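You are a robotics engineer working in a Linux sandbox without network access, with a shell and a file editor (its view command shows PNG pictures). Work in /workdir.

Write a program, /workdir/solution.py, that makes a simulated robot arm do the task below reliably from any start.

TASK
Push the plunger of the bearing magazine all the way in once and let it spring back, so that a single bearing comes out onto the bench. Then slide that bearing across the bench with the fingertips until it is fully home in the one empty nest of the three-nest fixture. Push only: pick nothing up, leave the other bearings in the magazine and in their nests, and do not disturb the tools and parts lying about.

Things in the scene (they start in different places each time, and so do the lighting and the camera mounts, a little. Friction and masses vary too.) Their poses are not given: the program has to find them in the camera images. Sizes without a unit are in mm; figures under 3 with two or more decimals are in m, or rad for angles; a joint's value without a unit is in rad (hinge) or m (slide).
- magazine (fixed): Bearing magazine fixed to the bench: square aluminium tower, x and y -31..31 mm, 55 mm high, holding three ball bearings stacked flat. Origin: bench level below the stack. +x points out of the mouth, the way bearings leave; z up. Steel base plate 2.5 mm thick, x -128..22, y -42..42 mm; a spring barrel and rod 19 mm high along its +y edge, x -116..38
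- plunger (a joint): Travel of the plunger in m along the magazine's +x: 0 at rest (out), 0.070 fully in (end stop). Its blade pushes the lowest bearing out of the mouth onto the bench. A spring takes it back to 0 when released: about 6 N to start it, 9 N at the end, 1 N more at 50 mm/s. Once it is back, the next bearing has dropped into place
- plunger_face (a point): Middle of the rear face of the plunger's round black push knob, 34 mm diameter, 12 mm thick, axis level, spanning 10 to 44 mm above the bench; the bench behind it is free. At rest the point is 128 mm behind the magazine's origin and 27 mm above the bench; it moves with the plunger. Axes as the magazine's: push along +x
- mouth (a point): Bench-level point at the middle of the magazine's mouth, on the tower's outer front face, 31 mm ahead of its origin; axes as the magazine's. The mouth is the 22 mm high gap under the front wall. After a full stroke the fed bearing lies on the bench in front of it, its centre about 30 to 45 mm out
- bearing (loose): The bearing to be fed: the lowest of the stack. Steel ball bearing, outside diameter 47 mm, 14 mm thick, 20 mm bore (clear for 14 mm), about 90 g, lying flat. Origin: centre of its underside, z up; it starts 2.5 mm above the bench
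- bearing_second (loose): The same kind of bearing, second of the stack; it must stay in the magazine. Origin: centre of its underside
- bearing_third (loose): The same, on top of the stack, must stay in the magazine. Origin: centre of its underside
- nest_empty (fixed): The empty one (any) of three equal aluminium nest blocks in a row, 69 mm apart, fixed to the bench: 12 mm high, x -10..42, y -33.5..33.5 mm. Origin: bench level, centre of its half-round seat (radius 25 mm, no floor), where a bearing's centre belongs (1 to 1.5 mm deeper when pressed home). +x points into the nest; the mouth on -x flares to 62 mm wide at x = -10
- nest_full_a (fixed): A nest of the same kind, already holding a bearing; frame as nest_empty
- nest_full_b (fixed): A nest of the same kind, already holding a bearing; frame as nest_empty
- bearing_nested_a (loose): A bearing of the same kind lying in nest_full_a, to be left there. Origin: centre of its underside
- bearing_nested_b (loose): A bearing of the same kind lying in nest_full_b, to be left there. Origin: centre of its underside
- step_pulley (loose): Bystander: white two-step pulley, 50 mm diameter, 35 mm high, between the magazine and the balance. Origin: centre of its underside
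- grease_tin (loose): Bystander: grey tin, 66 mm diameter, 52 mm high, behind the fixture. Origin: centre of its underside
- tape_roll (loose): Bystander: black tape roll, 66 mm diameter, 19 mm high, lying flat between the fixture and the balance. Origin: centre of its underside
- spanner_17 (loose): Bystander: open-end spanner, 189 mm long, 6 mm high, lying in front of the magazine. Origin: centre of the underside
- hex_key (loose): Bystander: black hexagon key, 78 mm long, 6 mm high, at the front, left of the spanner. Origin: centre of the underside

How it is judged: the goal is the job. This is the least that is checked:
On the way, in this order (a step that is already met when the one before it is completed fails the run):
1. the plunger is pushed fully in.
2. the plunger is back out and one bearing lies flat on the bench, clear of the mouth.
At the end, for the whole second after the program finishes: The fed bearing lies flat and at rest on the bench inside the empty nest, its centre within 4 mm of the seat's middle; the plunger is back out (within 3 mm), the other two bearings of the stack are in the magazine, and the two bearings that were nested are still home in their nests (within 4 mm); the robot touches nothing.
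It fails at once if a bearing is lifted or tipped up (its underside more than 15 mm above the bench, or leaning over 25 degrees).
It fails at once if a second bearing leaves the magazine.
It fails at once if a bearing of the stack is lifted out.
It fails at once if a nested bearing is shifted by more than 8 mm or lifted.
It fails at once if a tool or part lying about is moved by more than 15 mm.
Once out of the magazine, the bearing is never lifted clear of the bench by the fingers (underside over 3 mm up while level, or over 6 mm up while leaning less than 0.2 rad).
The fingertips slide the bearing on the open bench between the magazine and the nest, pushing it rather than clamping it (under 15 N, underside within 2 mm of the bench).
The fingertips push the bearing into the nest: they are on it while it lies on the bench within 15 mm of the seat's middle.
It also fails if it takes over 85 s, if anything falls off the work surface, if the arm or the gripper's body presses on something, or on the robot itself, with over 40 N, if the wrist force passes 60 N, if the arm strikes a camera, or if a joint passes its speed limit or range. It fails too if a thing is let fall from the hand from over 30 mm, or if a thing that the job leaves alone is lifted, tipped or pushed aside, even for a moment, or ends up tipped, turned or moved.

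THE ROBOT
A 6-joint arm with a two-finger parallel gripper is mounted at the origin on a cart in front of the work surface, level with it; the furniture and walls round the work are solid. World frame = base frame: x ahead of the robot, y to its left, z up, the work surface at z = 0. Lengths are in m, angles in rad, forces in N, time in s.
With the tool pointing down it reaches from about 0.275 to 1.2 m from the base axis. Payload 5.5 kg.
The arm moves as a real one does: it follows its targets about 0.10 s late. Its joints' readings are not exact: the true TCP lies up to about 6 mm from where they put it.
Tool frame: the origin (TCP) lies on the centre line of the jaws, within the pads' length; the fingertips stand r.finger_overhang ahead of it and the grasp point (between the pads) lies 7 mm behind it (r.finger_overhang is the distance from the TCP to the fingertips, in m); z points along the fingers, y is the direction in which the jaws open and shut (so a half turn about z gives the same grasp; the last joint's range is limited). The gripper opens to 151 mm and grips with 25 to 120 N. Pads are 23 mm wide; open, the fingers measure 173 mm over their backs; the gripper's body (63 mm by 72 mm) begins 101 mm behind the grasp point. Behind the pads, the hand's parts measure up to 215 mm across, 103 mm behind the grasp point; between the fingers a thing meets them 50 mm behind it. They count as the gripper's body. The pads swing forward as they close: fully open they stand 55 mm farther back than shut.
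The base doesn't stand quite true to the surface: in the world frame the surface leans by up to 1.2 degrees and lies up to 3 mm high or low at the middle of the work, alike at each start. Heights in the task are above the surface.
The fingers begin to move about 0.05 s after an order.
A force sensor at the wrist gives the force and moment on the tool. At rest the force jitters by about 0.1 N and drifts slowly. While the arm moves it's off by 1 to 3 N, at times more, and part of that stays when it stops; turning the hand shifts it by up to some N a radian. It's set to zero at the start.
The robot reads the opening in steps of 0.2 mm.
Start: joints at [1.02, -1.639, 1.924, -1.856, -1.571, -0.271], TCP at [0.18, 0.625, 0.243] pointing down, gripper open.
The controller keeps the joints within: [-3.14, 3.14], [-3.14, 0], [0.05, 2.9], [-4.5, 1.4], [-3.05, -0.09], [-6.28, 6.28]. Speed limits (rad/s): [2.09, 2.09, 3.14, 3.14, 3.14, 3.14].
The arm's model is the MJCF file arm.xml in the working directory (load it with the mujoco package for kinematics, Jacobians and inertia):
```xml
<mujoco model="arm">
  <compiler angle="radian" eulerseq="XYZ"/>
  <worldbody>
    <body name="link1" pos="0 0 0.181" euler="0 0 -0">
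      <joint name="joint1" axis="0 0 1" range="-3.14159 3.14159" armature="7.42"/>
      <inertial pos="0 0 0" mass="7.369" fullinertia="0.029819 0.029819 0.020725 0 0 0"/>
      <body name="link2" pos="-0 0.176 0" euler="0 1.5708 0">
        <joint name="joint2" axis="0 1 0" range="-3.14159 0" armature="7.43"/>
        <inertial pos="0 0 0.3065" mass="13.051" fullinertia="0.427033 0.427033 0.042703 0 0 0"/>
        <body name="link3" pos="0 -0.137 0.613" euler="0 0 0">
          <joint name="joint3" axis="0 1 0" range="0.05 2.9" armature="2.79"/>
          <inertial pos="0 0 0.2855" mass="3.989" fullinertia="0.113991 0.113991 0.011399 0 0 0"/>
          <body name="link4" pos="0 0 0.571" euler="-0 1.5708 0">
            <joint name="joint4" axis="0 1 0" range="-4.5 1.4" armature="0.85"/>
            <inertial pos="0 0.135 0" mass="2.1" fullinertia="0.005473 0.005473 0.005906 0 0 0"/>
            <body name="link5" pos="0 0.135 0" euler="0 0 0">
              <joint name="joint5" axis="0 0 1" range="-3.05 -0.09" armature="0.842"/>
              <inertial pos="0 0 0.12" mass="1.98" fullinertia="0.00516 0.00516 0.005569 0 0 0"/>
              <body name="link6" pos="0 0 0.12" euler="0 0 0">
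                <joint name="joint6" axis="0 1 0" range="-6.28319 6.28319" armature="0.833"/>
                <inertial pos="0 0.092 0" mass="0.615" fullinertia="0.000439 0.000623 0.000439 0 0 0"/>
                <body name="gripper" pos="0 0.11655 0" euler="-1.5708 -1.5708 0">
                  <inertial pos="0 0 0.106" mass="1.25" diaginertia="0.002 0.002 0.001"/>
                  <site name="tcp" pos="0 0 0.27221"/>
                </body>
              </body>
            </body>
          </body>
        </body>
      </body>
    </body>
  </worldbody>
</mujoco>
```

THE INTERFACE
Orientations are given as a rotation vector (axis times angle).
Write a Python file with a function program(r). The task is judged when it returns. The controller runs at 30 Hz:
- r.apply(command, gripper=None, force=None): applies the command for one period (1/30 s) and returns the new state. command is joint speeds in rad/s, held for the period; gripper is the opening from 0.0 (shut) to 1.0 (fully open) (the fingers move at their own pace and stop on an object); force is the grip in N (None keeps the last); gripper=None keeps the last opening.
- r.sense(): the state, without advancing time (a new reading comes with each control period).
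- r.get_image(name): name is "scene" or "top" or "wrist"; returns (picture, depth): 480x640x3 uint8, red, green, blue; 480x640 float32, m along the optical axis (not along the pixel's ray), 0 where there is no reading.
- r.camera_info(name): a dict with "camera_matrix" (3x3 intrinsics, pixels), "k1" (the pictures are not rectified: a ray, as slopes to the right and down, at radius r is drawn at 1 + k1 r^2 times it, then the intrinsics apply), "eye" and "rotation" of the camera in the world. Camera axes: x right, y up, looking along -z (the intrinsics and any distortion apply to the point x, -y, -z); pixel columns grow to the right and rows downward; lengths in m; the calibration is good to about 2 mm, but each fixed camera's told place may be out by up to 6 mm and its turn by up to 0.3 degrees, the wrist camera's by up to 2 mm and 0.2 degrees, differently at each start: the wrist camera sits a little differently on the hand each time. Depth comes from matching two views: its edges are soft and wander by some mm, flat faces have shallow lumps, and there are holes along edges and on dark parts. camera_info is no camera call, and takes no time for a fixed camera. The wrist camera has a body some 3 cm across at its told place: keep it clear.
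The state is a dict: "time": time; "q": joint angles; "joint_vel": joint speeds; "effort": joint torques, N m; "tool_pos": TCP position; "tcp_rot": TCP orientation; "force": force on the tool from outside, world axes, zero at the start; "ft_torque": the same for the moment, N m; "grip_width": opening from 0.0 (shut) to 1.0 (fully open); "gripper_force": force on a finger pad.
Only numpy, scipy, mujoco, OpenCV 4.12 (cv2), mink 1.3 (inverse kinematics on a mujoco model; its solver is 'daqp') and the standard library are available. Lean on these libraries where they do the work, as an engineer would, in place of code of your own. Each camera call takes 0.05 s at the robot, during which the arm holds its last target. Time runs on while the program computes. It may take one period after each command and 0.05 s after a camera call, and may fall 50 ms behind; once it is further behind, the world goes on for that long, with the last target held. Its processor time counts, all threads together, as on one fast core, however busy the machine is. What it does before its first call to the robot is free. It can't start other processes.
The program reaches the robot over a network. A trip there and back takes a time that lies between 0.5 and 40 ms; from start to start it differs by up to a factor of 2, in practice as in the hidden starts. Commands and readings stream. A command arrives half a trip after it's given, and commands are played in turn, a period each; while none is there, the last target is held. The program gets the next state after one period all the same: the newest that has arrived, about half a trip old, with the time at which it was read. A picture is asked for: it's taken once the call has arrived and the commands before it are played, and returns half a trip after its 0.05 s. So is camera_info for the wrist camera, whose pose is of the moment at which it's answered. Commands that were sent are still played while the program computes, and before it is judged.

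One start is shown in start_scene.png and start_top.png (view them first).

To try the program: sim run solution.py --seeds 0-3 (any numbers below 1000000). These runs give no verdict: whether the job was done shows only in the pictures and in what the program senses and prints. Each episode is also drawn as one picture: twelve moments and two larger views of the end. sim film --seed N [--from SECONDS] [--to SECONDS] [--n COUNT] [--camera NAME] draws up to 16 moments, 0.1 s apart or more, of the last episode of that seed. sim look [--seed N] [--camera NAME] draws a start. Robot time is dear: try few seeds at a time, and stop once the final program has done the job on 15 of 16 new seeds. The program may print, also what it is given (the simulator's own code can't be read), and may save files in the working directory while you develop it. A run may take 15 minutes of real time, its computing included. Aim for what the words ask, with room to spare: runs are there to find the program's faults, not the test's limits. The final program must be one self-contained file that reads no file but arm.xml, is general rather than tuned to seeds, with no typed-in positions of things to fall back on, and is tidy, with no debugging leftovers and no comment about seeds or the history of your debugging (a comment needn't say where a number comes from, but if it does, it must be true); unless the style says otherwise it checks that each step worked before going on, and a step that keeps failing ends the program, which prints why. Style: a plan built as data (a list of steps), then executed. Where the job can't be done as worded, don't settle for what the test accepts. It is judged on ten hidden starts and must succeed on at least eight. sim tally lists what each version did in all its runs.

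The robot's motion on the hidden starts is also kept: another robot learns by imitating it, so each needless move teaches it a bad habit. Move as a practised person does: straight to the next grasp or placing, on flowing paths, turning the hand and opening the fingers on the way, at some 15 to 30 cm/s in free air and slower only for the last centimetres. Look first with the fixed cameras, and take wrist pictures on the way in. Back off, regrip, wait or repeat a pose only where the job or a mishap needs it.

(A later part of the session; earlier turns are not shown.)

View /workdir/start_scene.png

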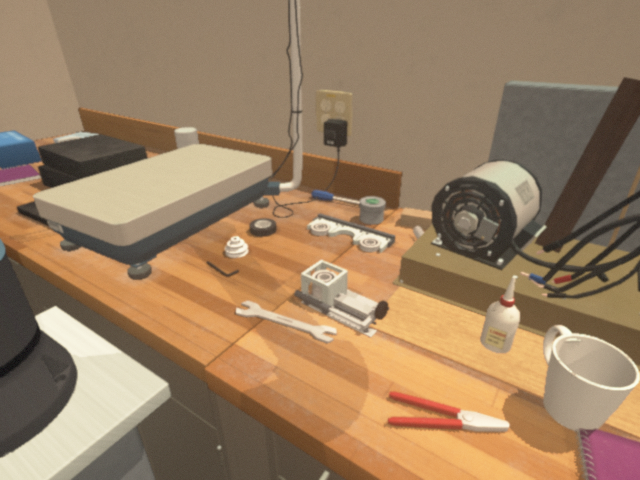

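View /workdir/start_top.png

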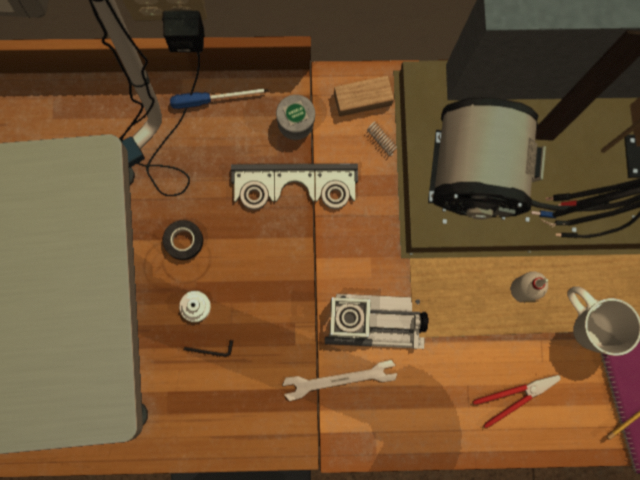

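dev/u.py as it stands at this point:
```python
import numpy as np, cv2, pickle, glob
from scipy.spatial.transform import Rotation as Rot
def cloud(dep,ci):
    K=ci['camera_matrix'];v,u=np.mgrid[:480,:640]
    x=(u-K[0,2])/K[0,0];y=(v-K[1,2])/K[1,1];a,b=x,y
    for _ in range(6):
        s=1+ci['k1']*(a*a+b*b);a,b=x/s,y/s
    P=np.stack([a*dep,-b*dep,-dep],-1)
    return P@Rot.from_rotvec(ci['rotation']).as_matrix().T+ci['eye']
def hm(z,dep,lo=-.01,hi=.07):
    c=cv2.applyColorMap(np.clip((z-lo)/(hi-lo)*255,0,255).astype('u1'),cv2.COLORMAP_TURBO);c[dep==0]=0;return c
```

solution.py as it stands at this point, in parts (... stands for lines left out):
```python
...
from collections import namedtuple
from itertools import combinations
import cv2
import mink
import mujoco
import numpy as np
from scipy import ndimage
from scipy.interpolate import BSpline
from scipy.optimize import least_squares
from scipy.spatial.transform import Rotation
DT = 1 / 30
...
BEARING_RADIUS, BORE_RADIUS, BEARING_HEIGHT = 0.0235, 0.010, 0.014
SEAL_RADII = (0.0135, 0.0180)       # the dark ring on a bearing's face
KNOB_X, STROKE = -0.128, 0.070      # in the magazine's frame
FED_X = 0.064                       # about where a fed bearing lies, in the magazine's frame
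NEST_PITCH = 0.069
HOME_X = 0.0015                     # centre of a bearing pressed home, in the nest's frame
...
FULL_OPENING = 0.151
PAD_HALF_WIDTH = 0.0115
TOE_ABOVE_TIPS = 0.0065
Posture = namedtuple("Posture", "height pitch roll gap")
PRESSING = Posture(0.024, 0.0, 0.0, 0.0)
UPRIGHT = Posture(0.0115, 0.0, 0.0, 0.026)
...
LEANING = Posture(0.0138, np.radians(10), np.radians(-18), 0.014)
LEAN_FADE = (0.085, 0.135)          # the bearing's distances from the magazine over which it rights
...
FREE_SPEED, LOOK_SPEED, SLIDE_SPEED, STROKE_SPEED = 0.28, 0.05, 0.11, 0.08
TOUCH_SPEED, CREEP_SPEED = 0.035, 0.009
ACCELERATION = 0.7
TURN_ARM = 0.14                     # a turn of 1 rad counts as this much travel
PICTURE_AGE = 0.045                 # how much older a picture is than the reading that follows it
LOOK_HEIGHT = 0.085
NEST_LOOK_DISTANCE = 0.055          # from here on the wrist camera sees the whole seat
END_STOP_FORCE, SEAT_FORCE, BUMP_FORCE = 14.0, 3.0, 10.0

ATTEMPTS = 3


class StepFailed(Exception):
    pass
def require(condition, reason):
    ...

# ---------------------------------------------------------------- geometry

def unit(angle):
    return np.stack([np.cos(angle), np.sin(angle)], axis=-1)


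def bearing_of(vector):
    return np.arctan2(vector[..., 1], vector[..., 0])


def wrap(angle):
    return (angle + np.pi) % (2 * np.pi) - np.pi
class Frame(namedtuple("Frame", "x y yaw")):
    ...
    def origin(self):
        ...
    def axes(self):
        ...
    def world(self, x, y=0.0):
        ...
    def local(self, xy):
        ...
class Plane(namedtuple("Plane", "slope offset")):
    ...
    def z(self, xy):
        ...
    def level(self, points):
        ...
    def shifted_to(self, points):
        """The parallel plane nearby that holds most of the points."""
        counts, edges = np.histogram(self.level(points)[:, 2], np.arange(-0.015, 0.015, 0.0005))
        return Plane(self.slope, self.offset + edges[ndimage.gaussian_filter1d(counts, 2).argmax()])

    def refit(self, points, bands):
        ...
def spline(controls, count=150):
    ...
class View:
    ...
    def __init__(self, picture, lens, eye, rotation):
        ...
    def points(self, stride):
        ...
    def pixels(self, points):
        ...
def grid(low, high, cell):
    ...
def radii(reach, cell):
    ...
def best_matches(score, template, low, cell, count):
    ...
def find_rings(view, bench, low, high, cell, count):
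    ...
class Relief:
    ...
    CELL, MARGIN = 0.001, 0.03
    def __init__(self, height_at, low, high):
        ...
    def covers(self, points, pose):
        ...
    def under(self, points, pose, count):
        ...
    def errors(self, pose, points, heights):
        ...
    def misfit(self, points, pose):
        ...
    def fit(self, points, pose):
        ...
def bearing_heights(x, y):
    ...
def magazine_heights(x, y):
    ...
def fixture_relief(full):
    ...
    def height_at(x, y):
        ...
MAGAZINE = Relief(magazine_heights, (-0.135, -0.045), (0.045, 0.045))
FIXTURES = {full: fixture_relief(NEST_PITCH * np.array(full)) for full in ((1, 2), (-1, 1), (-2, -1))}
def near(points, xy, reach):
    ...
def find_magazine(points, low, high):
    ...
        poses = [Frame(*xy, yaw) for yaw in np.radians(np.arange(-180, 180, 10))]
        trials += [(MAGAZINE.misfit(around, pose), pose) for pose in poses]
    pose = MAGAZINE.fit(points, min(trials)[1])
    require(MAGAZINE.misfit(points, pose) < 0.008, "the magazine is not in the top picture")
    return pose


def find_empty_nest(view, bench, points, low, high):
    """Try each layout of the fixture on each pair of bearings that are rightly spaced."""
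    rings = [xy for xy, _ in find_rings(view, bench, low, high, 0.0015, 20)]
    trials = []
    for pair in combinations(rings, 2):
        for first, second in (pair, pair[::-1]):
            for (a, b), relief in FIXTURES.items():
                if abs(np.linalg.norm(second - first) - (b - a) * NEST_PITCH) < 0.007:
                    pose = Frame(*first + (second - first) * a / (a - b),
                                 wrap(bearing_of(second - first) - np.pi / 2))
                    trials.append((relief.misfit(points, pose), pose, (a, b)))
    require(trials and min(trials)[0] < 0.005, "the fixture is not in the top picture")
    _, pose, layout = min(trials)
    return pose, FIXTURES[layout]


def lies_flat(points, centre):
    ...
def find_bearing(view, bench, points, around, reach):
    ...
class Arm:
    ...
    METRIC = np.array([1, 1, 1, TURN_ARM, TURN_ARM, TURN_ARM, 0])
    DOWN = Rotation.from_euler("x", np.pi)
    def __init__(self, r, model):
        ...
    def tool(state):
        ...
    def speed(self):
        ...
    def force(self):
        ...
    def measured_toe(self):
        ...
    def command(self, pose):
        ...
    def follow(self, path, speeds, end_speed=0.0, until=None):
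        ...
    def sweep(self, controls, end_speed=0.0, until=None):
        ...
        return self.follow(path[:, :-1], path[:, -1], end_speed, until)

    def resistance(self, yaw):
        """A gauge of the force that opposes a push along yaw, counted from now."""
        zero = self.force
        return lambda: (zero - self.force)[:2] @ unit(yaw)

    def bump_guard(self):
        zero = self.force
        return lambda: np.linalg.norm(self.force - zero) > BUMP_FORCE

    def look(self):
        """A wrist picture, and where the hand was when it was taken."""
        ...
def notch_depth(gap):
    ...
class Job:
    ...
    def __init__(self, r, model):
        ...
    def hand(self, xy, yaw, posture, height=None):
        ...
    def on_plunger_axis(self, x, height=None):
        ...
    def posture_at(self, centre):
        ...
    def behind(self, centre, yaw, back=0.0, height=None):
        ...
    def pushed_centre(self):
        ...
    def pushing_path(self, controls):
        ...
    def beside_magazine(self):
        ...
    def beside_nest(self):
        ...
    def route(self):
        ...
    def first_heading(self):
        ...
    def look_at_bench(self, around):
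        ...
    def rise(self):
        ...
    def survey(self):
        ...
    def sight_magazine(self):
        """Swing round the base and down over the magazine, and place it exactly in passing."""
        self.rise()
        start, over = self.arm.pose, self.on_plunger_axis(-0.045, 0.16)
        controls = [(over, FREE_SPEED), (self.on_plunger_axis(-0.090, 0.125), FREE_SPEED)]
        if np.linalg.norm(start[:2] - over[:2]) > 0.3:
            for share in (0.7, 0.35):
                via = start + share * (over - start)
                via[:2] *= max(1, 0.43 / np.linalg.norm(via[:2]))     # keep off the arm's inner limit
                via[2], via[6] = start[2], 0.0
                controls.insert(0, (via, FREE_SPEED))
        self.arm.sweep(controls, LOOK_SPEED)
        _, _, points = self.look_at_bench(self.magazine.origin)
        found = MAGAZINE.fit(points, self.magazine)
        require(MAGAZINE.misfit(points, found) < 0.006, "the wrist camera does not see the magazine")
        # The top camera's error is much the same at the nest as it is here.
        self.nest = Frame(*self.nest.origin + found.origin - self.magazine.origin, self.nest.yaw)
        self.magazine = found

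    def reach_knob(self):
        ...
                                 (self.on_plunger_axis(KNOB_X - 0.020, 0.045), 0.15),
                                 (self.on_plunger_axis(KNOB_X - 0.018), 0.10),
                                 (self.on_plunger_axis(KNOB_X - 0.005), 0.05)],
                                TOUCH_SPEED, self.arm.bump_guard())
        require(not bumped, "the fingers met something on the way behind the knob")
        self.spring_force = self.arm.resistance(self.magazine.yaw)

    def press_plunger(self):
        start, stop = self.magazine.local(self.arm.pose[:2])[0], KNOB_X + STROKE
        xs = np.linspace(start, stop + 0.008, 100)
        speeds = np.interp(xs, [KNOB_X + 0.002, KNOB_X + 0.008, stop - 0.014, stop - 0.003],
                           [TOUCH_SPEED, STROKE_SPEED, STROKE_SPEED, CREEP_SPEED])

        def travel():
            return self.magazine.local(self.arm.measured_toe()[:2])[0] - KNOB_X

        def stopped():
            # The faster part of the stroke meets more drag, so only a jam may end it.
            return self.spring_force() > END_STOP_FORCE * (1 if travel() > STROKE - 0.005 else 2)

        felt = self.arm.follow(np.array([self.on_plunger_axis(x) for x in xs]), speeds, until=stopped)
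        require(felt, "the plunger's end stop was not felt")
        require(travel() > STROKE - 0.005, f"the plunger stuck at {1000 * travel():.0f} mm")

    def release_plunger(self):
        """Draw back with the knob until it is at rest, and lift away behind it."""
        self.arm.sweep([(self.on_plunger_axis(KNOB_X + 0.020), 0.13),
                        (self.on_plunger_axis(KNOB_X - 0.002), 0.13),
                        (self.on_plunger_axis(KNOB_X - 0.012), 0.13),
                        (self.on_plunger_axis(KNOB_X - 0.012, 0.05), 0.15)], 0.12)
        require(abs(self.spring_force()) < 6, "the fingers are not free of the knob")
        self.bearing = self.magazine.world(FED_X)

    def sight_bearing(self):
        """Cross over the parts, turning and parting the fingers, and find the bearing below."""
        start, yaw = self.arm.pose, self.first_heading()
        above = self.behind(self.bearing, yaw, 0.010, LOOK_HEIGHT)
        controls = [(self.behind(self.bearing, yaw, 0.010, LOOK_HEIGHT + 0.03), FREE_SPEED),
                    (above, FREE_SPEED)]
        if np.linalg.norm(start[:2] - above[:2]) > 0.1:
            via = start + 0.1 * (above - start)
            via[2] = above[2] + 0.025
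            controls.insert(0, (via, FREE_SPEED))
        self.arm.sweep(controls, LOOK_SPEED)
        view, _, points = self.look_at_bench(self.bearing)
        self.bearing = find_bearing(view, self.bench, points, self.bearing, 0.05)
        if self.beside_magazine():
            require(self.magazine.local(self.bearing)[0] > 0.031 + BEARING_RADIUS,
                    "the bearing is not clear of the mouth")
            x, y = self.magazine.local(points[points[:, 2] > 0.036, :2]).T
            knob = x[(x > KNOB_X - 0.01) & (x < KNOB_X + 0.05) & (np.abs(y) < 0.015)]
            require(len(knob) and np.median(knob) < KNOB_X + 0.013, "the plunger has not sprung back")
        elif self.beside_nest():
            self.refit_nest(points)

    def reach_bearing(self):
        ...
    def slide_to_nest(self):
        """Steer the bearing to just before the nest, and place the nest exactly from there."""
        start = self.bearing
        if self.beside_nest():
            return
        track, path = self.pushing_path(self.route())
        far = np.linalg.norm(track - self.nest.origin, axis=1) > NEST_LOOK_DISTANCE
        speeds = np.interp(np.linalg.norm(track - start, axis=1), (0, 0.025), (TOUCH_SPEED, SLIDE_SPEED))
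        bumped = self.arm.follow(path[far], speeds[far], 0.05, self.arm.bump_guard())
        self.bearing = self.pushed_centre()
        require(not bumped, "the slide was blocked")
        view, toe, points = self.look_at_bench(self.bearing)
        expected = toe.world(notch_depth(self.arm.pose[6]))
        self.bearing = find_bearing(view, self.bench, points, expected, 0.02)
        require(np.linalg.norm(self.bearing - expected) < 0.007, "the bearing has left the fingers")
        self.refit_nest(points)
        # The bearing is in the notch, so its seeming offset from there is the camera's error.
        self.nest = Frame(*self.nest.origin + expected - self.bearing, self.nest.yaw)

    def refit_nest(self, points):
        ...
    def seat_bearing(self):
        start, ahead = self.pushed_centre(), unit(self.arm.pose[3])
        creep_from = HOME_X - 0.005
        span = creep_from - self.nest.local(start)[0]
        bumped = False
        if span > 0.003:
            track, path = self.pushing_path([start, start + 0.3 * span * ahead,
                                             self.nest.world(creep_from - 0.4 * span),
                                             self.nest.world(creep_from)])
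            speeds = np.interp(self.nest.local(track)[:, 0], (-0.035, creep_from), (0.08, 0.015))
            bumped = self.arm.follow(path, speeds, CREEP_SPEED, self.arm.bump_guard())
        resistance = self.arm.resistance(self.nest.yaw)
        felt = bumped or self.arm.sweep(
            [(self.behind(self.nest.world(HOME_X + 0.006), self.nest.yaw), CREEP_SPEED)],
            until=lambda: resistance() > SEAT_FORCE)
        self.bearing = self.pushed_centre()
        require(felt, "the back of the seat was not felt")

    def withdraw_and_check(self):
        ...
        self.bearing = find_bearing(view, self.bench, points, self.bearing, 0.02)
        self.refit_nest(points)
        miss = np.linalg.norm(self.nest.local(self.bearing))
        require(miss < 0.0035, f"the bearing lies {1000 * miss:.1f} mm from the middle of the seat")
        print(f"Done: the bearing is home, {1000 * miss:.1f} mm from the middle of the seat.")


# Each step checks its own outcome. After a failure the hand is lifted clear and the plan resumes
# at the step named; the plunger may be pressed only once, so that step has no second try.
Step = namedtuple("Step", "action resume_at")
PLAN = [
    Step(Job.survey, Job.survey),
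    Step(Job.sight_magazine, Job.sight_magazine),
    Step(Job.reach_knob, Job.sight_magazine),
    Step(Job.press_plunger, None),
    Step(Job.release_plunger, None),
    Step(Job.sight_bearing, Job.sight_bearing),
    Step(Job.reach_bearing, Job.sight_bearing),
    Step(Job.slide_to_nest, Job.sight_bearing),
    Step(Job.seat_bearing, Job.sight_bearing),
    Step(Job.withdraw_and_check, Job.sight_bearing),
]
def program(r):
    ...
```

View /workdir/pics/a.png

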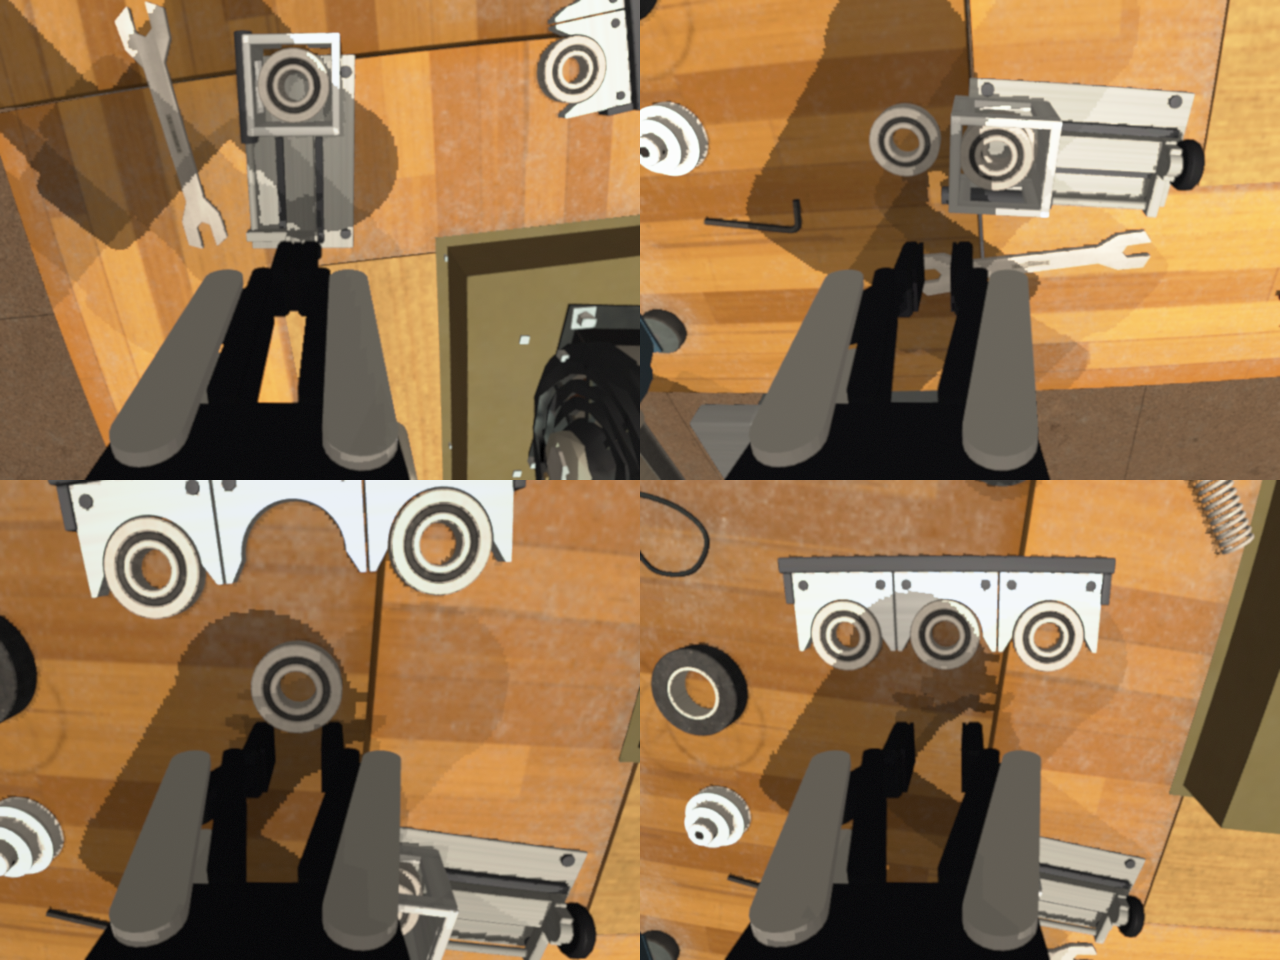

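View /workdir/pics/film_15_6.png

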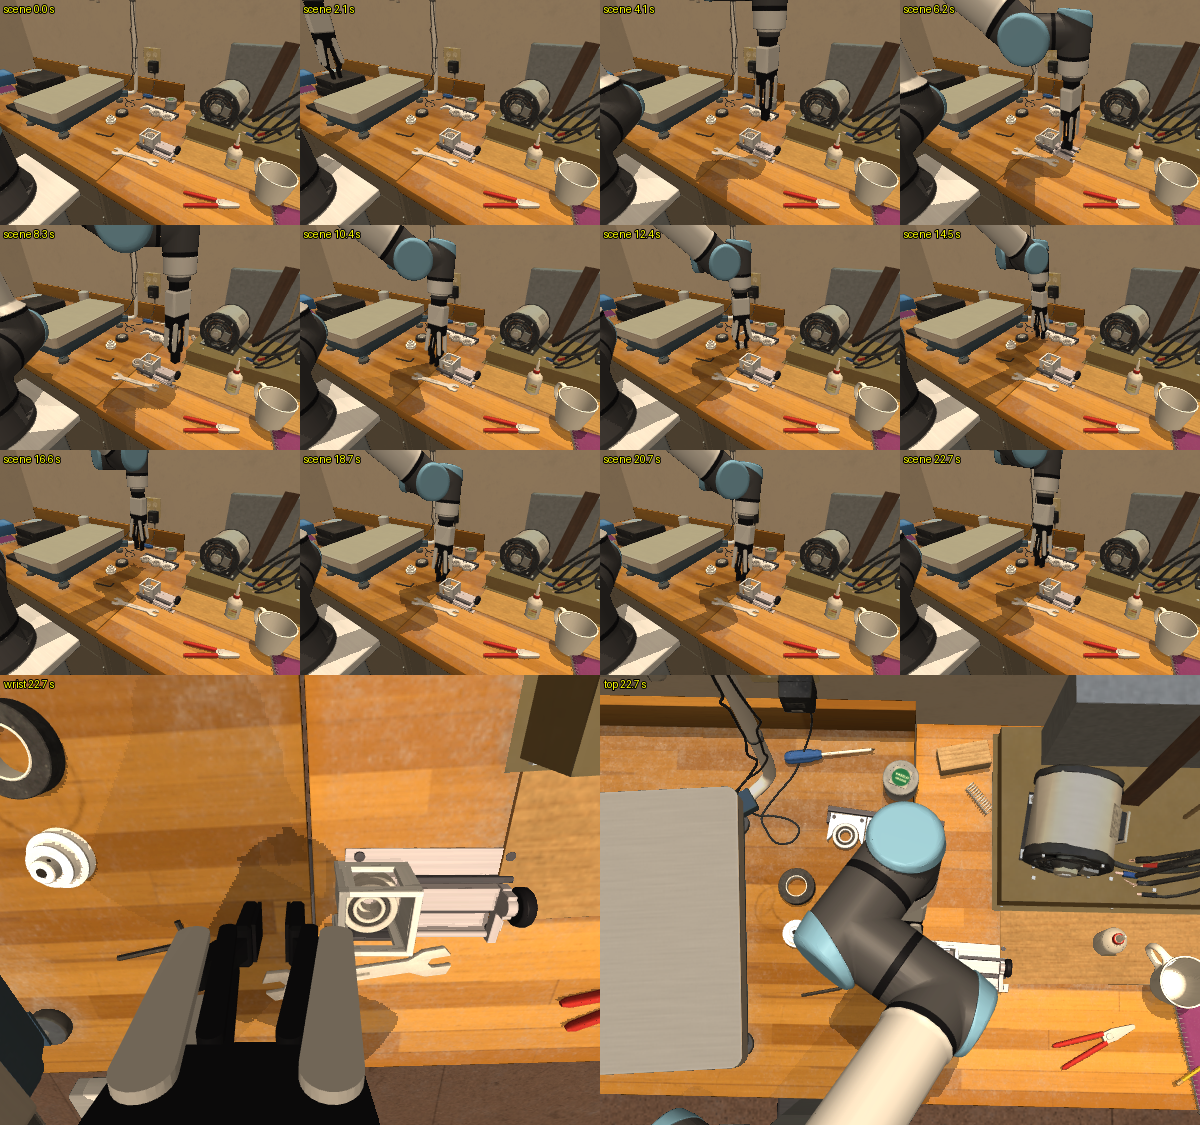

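```bash
cd /workdir; python - <<'E'
s=open('solution.py').read()
def rep(a,b):
    global s
    assert s.count(a)==1,a
    s=s.replace(a,b)
a=s.index("    def press_plunger"); b=s.index("    def release_plunger")
s=s[:a]+'''    def press_plunger(self):
        """Run most of the stroke, then creep until the force rises above the spring's."""
        stop = KNOB_X + STROKE
        xs = np.linspace(self.magazine.local(self.arm.pose[:2])[0], stop - 0.003, 100)
        speeds = np.interp(xs, [KNOB_X + 0.002, KNOB_X + 0.008, stop - 0.014, stop - 0.003],
                           [TOUCH_SPEED, STROKE_SPEED, STROKE_SPEED, CREEP_SPEED])
        felt = self.arm.follow(np.array([self.on_plunger_axis(x) for x in xs]), speeds, CREEP_SPEED,
                               lambda: self.spring_force() > JAM_FORCE)
        felt = felt or self.arm.creep(self.on_plunger_axis(stop + 0.008), END_STOP_FORCE)
        travel = self.magazine.local(self.arm.measured_toe()[:2])[0] - KNOB_X
        require(felt, "the plunger's end stop was not felt")
        require(travel > STROKE - 0.007, f"the plunger stuck at {1000 * travel:.0f} mm")

'''+s[b:]
rep('''    def bump_guard(self):''','''    def creep(self, pose, force):
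        """Edge forward to a pose; True if the resistance rose by force before it was reached."""
        resistance = self.resistance(pose[3])
        return self.follow(np.linspace(self.pose, pose, 30), CREEP_SPEED,
                           until=lambda: resistance() > force)

    def bump_guard(self):''')
a=s.index("        bumped = False\n"); b=s.index('        self.bearing = self.pushed_centre()\n        require(felt')
s=s[:a]+'''        felt = False
        if span > 0.003:
            track, path = self.pushing_path([start, start + 0.3 * span * ahead,
                                             self.nest.world(creep_from - 0.4 * span),
                                             self.nest.world(creep_from)])
            speeds = np.interp(self.nest.local(track)[:, 0], (-0.025, creep_from), (0.08, 0.015))
            felt = self.arm.follow(path, speeds, CREEP_SPEED, self.arm.bump_guard())
        beyond = self.behind(self.nest.world(HOME_X + 0.006), self.nest.yaw)
        felt = felt or self.arm.creep(beyond, SEAT_FORCE)
'''+s[b:]
rep("END_STOP_FORCE, SEAT_FORCE, BUMP_FORCE = 14.0, 3.0, 10.0","END_STOP_FORCE, SEAT_FORCE, BUMP_FORCE, JAM_FORCE = 4.5, 3.0, 10.0, 25.0    # rises that end a move")
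rep("(0.1, 0.7, 0.88)","(0.1, 0.72, 0.92)")
rep("np.arange(-0.015, 0.015, 0.0005)","np.arange(-0.02, 0.02, 0.0005)")
a=s.index("        miss = np"); b=s.index("# Each step checks")
s=s[:a]+'''        miss = np.linalg.norm(self.bearing - self.nest.world(HOME_X))
        require(miss < 0.0025, f"the bearing lies {1000 * miss:.1f} mm from home")
        print(f"Done: the bearing is seated, measured {1000 * miss:.1f} mm from home.")


'''+s[b:]
s=s.replace("bearing_of","heading_of")
open('solution.py','w').write(s)
E
cat > dev/marg.py <<'E'
import sys; sys.path.insert(0,'.')
from u import *
import solution as S
from itertools import combinations
np.set_printoptions(precision=2,suppress=True,linewidth=200)
def V(d): v=S.View.__new__(S.View); v.__dict__=dict(d); return v
for f in sorted(glob.glob('data/r_*'))[-int(sys.argv[1]):]:
    d=pickle.load(open(f,'rb')); M=d['marks']
    if len(d['pics'])<4 or len(M)!=10: print('irregular',f); continue
    im,ci=d['top']; v=S.View(im,ci,ci['eye'],Rot.from_rotvec(ci['rotation'])); pl=S.Plane(*M[0][1]); P=pl.level(v.points(2)); P=P[P[:,2]>-.015]
    low,high=np.percentile(P[P[:,2]<.01,:2],(.5,99.5),axis=0); m=S.Frame(*M[0][2]); n=S.Frame(*M[0][3])
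    R=S.find_rings(v,pl,low,high,.0015,20); rank=[i for i,(xy,c) in enumerate(R) if abs(n.local(xy)[0])<.003 and abs(n.local(xy)[1])<.145]
    tr=[]
    for pr in combinations([x for x,_ in R],2):
        for p,q in(pr,pr[::-1]):
            for (a,b),rel in S.FIXTURES.items():
                if abs(np.linalg.norm(q-p)-(b-a)*.069)<.007: tr.append((rel.misfit(P,S.Frame(*p+(q-p)*a/(a-b),S.heading_of(q-p)-np.pi/2)),(a,b)))
    tr.sort(); rel=S.FIXTURES[tr[0][1]]
    alt=min(S.MAGAZINE.misfit(P,S.Frame(m.x,m.y,m.yaw+a)) for a in np.radians(np.arange(30,340,10)))
    def pts(i,k): Q=S.Plane(*M[k][1]).level(V(d['pics'][i][0]).points(3)); return Q[(Q[:,2]>-.004)&(Q[:,2]<.06)]
    w=S.MAGAZINE.misfit(pts(0,1),S.Frame(*M[1][2])); o=[]
    for i,k in((1,5),(2,7),(3,9)):
        Q=pts(i,k); b=M[k][4]; r=np.linalg.norm(Q[:,:2]-b,axis=1); fa=Q[(r>.013)&(r<.0205),2]
        o+=[S.find_rings(V(d['pics'][i][0]),S.Plane(*M[k][1]),b-.03,b+.03,.0007,1)[0][1],np.mean(abs(fa-.014)<.003)]
        if k==5:
            x,y=S.Frame(*M[1][2]).local(Q[Q[:,2]>.036,:2]).T; kn=x[(x>-.138)&(x<-.078)&(abs(y)<.015)]
    Q=Q[(r>.0265)&(Q[:,2]<.025)]
    print('top mag %.1f alt %.1f | fix'%(1e3*S.MAGAZINE.misfit(P,m),alt*1e3),np.array([t[0] for t in tr[:2]])*1e3,rank,'| wmag %.1f wnest %.1f'%(w*1e3,1e3*rel.misfit(Q,S.Frame(*M[9][3]))),np.array(o),'knob',len(kn),round(np.median(kn)*1e3,1))
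E
python dev/marg.py 8
```

```text
top mag 5.3 alt 9.4 | fix [3.97 5.67] [1, 2] | wmag 4.0 wnest 1.4 [0.58 1.   0.55 1.   0.54 0.99] knob 55 -117.6
top mag 5.2 alt 9.2 | fix [3.72 4.49] [1, 2] | wmag 4.4 wnest 1.4 [0.62 0.99 0.67 1.   0.67 1.  ] knob 62 -119.1
top mag 6.1 alt 9.6 | fix [3.96 5.37] [1, 2] | wmag 4.0 wnest 1.4 [0.68 0.99 0.72 0.97 0.71 0.97] knob 50 -121.2
top mag 5.6 alt 9.7 | fix [3.79 5.02] [1, 2] | wmag 4.1 wnest 1.3 [0.67 0.99 0.73 0.99 0.74 0.99] knob 37 -117.3
top mag 5.2 alt 9.2 | fix [3.72 4.49] [1, 2] | wmag 4.2 wnest 1.4 [0.62 0.99 0.68 1.   0.66 0.98] knob 73 -118.9
top mag 5.3 alt 9.3 | fix [3.72 5.53] [1, 2] | wmag 3.8 wnest 1.4 [0.57 0.99 0.65 1.   0.72 0.98] knob 71 -117.7
top mag 5.6 alt 9.7 | fix [3.79 5.02] [1, 2] | wmag 4.0 wnest 1.3 [0.67 0.99 0.73 0.99 0.74 0.97] knob 62 -119.0
top mag 5.4 alt 8.1 | fix [3.97 5.41] [1, 2] | wmag 4.1 wnest 1.4 [0.63 0.97 0.71 0.99 0.72 0.99] knob 78 -118.5
```

```bash
cd /workdir; python - <<'E'
s=open('solution.py').read()
def rep(a,b):
    global s
    assert s.count(a)==1,a
    s=s.replace(a,b)
rep('''def find_empty_nest(''','''def is_bare_metal(view, bench, nest):
    """Whether the top of a nest block shows behind the seat: the wood around it is far less blue."""
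    xy = np.array([nest.world(0.033, y) for y in np.linspace(-0.02, 0.02, 15)])
    pixels = view.pixels(np.c_[xy, bench.z(xy) + 0.012][None])
    red, _, blue = np.median(cv2.remap(view.colour, pixels, None, cv2.INTER_LINEAR)[0], axis=0)
    return blue > 0.55 * red


def find_empty_nest(''')
rep('''                    trials.append((relief.misfit(points, pose), pose, (a, b)))
    require(trials and min(trials)[0] < 0.005,''','''                    if is_bare_metal(view, bench, pose):
                        trials.append((relief.misfit(points, pose), pose, (a, b)))
    require(trials and min(trials)[0] < 0.006,''')
rep("KNOB_X + 0.013","KNOB_X + 0.016")
rep("MAGAZINE.misfit(points, found) < 0.006","MAGAZINE.misfit(points, found) < 0.007")
open('solution.py','w').write(s)
t=open('dev/marg.py').read()
t=t.replace("<.007: tr.append","<.007 and S.is_bare_metal(v,pl,S.Frame(*p+(q-p)*a/(a-b),S.heading_of(q-p)-np.pi/2)): tr.append")
t=t.replace("    print('top mag","""    def br(xy): c=v.colour[tuple(v.pixels(np.r_[xy,.01]).astype(int)[::-1])]; return c[2]/c[0]
    print('B/R',np.array([br(n.world(.033,0)),br(n.world(-.033,0)),br(n.world(-.033,.1))]),end=' ')
    print('top mag""")
open('dev/marg.py','w').write(t)
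E
python dev/marg.py 8; cat solution.py dev/tail.py > dev/run.py; sim run dev/run.py --seeds 10-15
```

```text
B/R [0.85 0.44 0.3 ] top mag 5.3 alt 9.4 | fix [3.97 5.67] [1, 2] | wmag 4.0 wnest 1.4 [0.58 1.   0.55 1.   0.54 0.99] knob 55 -117.6
B/R [1.07 0.31 0.36] top mag 5.2 alt 9.2 | fix [3.72 4.49] [1, 2] | wmag 4.4 wnest 1.4 [0.62 0.99 0.67 1.   0.67 1.  ] knob 62 -119.1
B/R [1.   0.44 0.32] top mag 6.1 alt 9.6 | fix [3.96 5.37] [1, 2] | wmag 4.0 wnest 1.4 [0.68 0.99 0.72 0.97 0.71 0.97] knob 50 -121.2
B/R [1.04 0.4  0.5 ] top mag 5.6 alt 9.7 | fix [3.79 5.02] [1, 2] | wmag 4.1 wnest 1.3 [0.67 0.99 0.73 0.99 0.74 0.99] knob 37 -117.3
B/R [1.07 0.31 0.36] top mag 5.2 alt 9.2 | fix [3.72 4.49] [1, 2] | wmag 4.2 wnest 1.4 [0.62 0.99 0.68 1.   0.66 0.98] knob 73 -118.9
B/R [1.   0.41 0.28] top mag 5.3 alt 9.3 | fix [3.72 5.53] [1, 2] | wmag 3.8 wnest 1.4 [0.57 0.99 0.65 1.   0.72 0.98] knob 71 -117.7
B/R [1.04 0.4  0.5 ] top mag 5.6 alt 9.7 | fix [3.79 5.02] [1, 2] | wmag 4.0 wnest 1.3 [0.67 0.99 0.73 0.99 0.74 0.97] knob 62 -119.0
B/R [1.05 0.39 0.27] top mag 5.4 alt 8.1 | fix [3.97 5.41] [1, 2] | wmag 4.1 wnest 1.4 [0.63 0.97 0.71 0.99 0.72 0.99] knob 78 -118.5
seed 10: ran (16.82 s, 0.2 s of it while the program computed)
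  peaks (forces smoothed over 0.04 s; joint_speed as a share of its limit): {'wrist_N': 21.59, 'joint_speed': 0.6}
  printed:
    press_plunger      t=7.0 Fmax 20.9 travel 70.4 F [  0.8 -16.6 -12.6]
    release_plunger    t=8.0 Fmax 23.6 
    sight_bearing      t=9.3 Fmax 3.8 b_mag [66.1 -3.4] b_nest [-171.  -68.] dyaw -2
    slide_to_nest      t=12.4 Fmax 3.3 notch err [-1.5  1.3] nest shift [ 7.2 -2.1  9.8]
    seat_bearing       t=14.6 Fmax 5.6 b_nest [ 2.8 -0. ]
    Done: the bearing is seated, measured 1.0 mm from home.
    withdraw_and_check t=15.5 Fmax 8.8 b_nest [2.3 0.7]
seed 11: ran (16.11 s, 0.25 s of it while the program computed)
  peaks (forces smoothed over 0.04 s; joint_speed as a share of its limit): {'wrist_N': 21.78, 'joint_speed': 0.6}
  printed:
    press_plunger      t=7.0 Fmax 20.9 travel 71.0 F [ -0.5 -17.1 -12.1]
    release_plunger    t=8.0 Fmax 23.5 
    sight_bearing      t=9.4 Fmax 4.5 b_mag [65.  -0.7] b_nest [-202.   44.] dyaw -5
    slide_to_nest      t=12.2 Fmax 2.4 notch err [-0.8  0.6] nest shift [ 3.6  1.  12.4]
    seat_bearing       t=13.9 Fmax 5.3 b_nest [ 2.5 -0. ]
    Done: the bearing is seated, measured 1.0 mm from home.
    withdraw_and_check t=14.8 Fmax 7.5 b_nest [2.5 0.1]
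seed 12: ran (16.01 s, 0.15 s of it while the program computed)
  peaks (forces smoothed over 0.04 s; joint_speed as a share of its limit): {'wrist_N': 19.35, 'joint_speed': 0.61}
  printed:
    press_plunger      t=6.5 Fmax 18.6 travel 68.4 F [ -1.8 -15.7  -9.8]
    release_plunger    t=7.5 Fmax 21.3 
    sight_bearing      t=8.8 Fmax 3.6 b_mag [62.7 -4.6] b_nest [-191.   76.] dyaw -6
    slide_to_nest      t=11.9 Fmax 3.1 notch err [ 1.3 -0.1] nest shift [ 5.3 -0.4 25.8]
    seat_bearing       t=13.8 Fmax 3.9 b_nest [ 1.3 -0. ]
    Done: the bearing is seated, measured 0.3 mm from home.
    withdraw_and_check t=14.7 Fmax 6.0 b_nest [1.8 0.2]
seed 13: ran (15.84 s, 0.22 s of it while the program computed)
  peaks (forces smoothed over 0.04 s; joint_speed as a share of its limit): {'wrist_N': 19.0, 'joint_speed': 0.6}
  printed:
    press_plunger      t=6.7 Fmax 18.1 travel 68.7 F [  1.  -14.1 -11.2]
    release_plunger    t=7.6 Fmax 21.0 
    sight_bearing      t=8.9 Fmax 3.4 b_mag [61.6 -2.5] b_nest [-173.   57.] dyaw -6
    slide_to_nest      t=11.7 Fmax 2.9 notch err [ 0.6 -0.8] nest shift [ 2.7  1.1 17. ]
    seat_bearing       t=13.7 Fmax 4.6 b_nest [ 1.9 -0. ]
    Done: the bearing is seated, measured 1.3 mm from home.
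    withdraw_and_check t=14.5 Fmax 7.4 b_nest [2.6 0.7]
seed 14: ran (15.62 s, 0.23 s of it while the program computed)
  peaks (forces smoothed over 0.04 s; joint_speed as a share of its limit): {'wrist_N': 23.68, 'joint_speed': 0.59}
  printed:
    press_plunger      t=6.9 Fmax 22.9 travel 69.6 F [  4.8 -16.1 -15.5]
    release_plunger    t=7.8 Fmax 26.0 
    sight_bearing      t=9.2 Fmax 3.8 b_mag [63.9 -2.3] b_nest [-200.  -37.] dyaw 12
    slide_to_nest      t=11.7 Fmax 2.2 notch err [-0.1 -0.1] nest shift [ 4.6 -1.7 -4.6]
    seat_bearing       t=13.4 Fmax 3.4 b_nest [ 1.9 -0. ]
    Done: the bearing is seated, measured 1.0 mm from home.
    withdraw_and_check t=14.3 Fmax 5.1 b_nest [2.3 0.6]
seed 15: ran (16.37 s, 0.22 s of it while the program computed)
  peaks (forces smoothed over 0.04 s; joint_speed as a share of its limit): {'wrist_N': 15.26, 'joint_speed': 0.61}
  printed:
    press_plunger      t=6.7 Fmax 14.9 travel 69.2 F [ -3.4 -14.   -3.4]
    release_plunger    t=7.7 Fmax 16.8 
    sight_bearing      t=9.0 Fmax 5.8 b_mag [66.  -5.5] b_nest [-195.   87.] dyaw -9
    slide_to_nest      t=12.2 Fmax 2.6 notch err [2.  1.3] nest shift [ 5.  -1.   1.2]
    seat_bearing       t=14.2 Fmax 3.8 b_nest [ 2.2 -0. ]
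    Done: the bearing is seated, measured 0.6 mm from home.
    withdraw_and_check t=15.1 Fmax 5.8 b_nest [2.  0.3]
seed 10 drawn, picture: /workdir/pics/film_21_10.png
seed 11 drawn, picture: /workdir/pics/film_21_11.png
seed 12 drawn, picture: /workdir/pics/film_21_12.png
seed 13 drawn, picture: /workdir/pics/film_21_13.png
seed 14 drawn, picture: /workdir/pics/film_21_14.png
seed 15 drawn, picture: /workdir/pics/film_21_15.png
6 run
```

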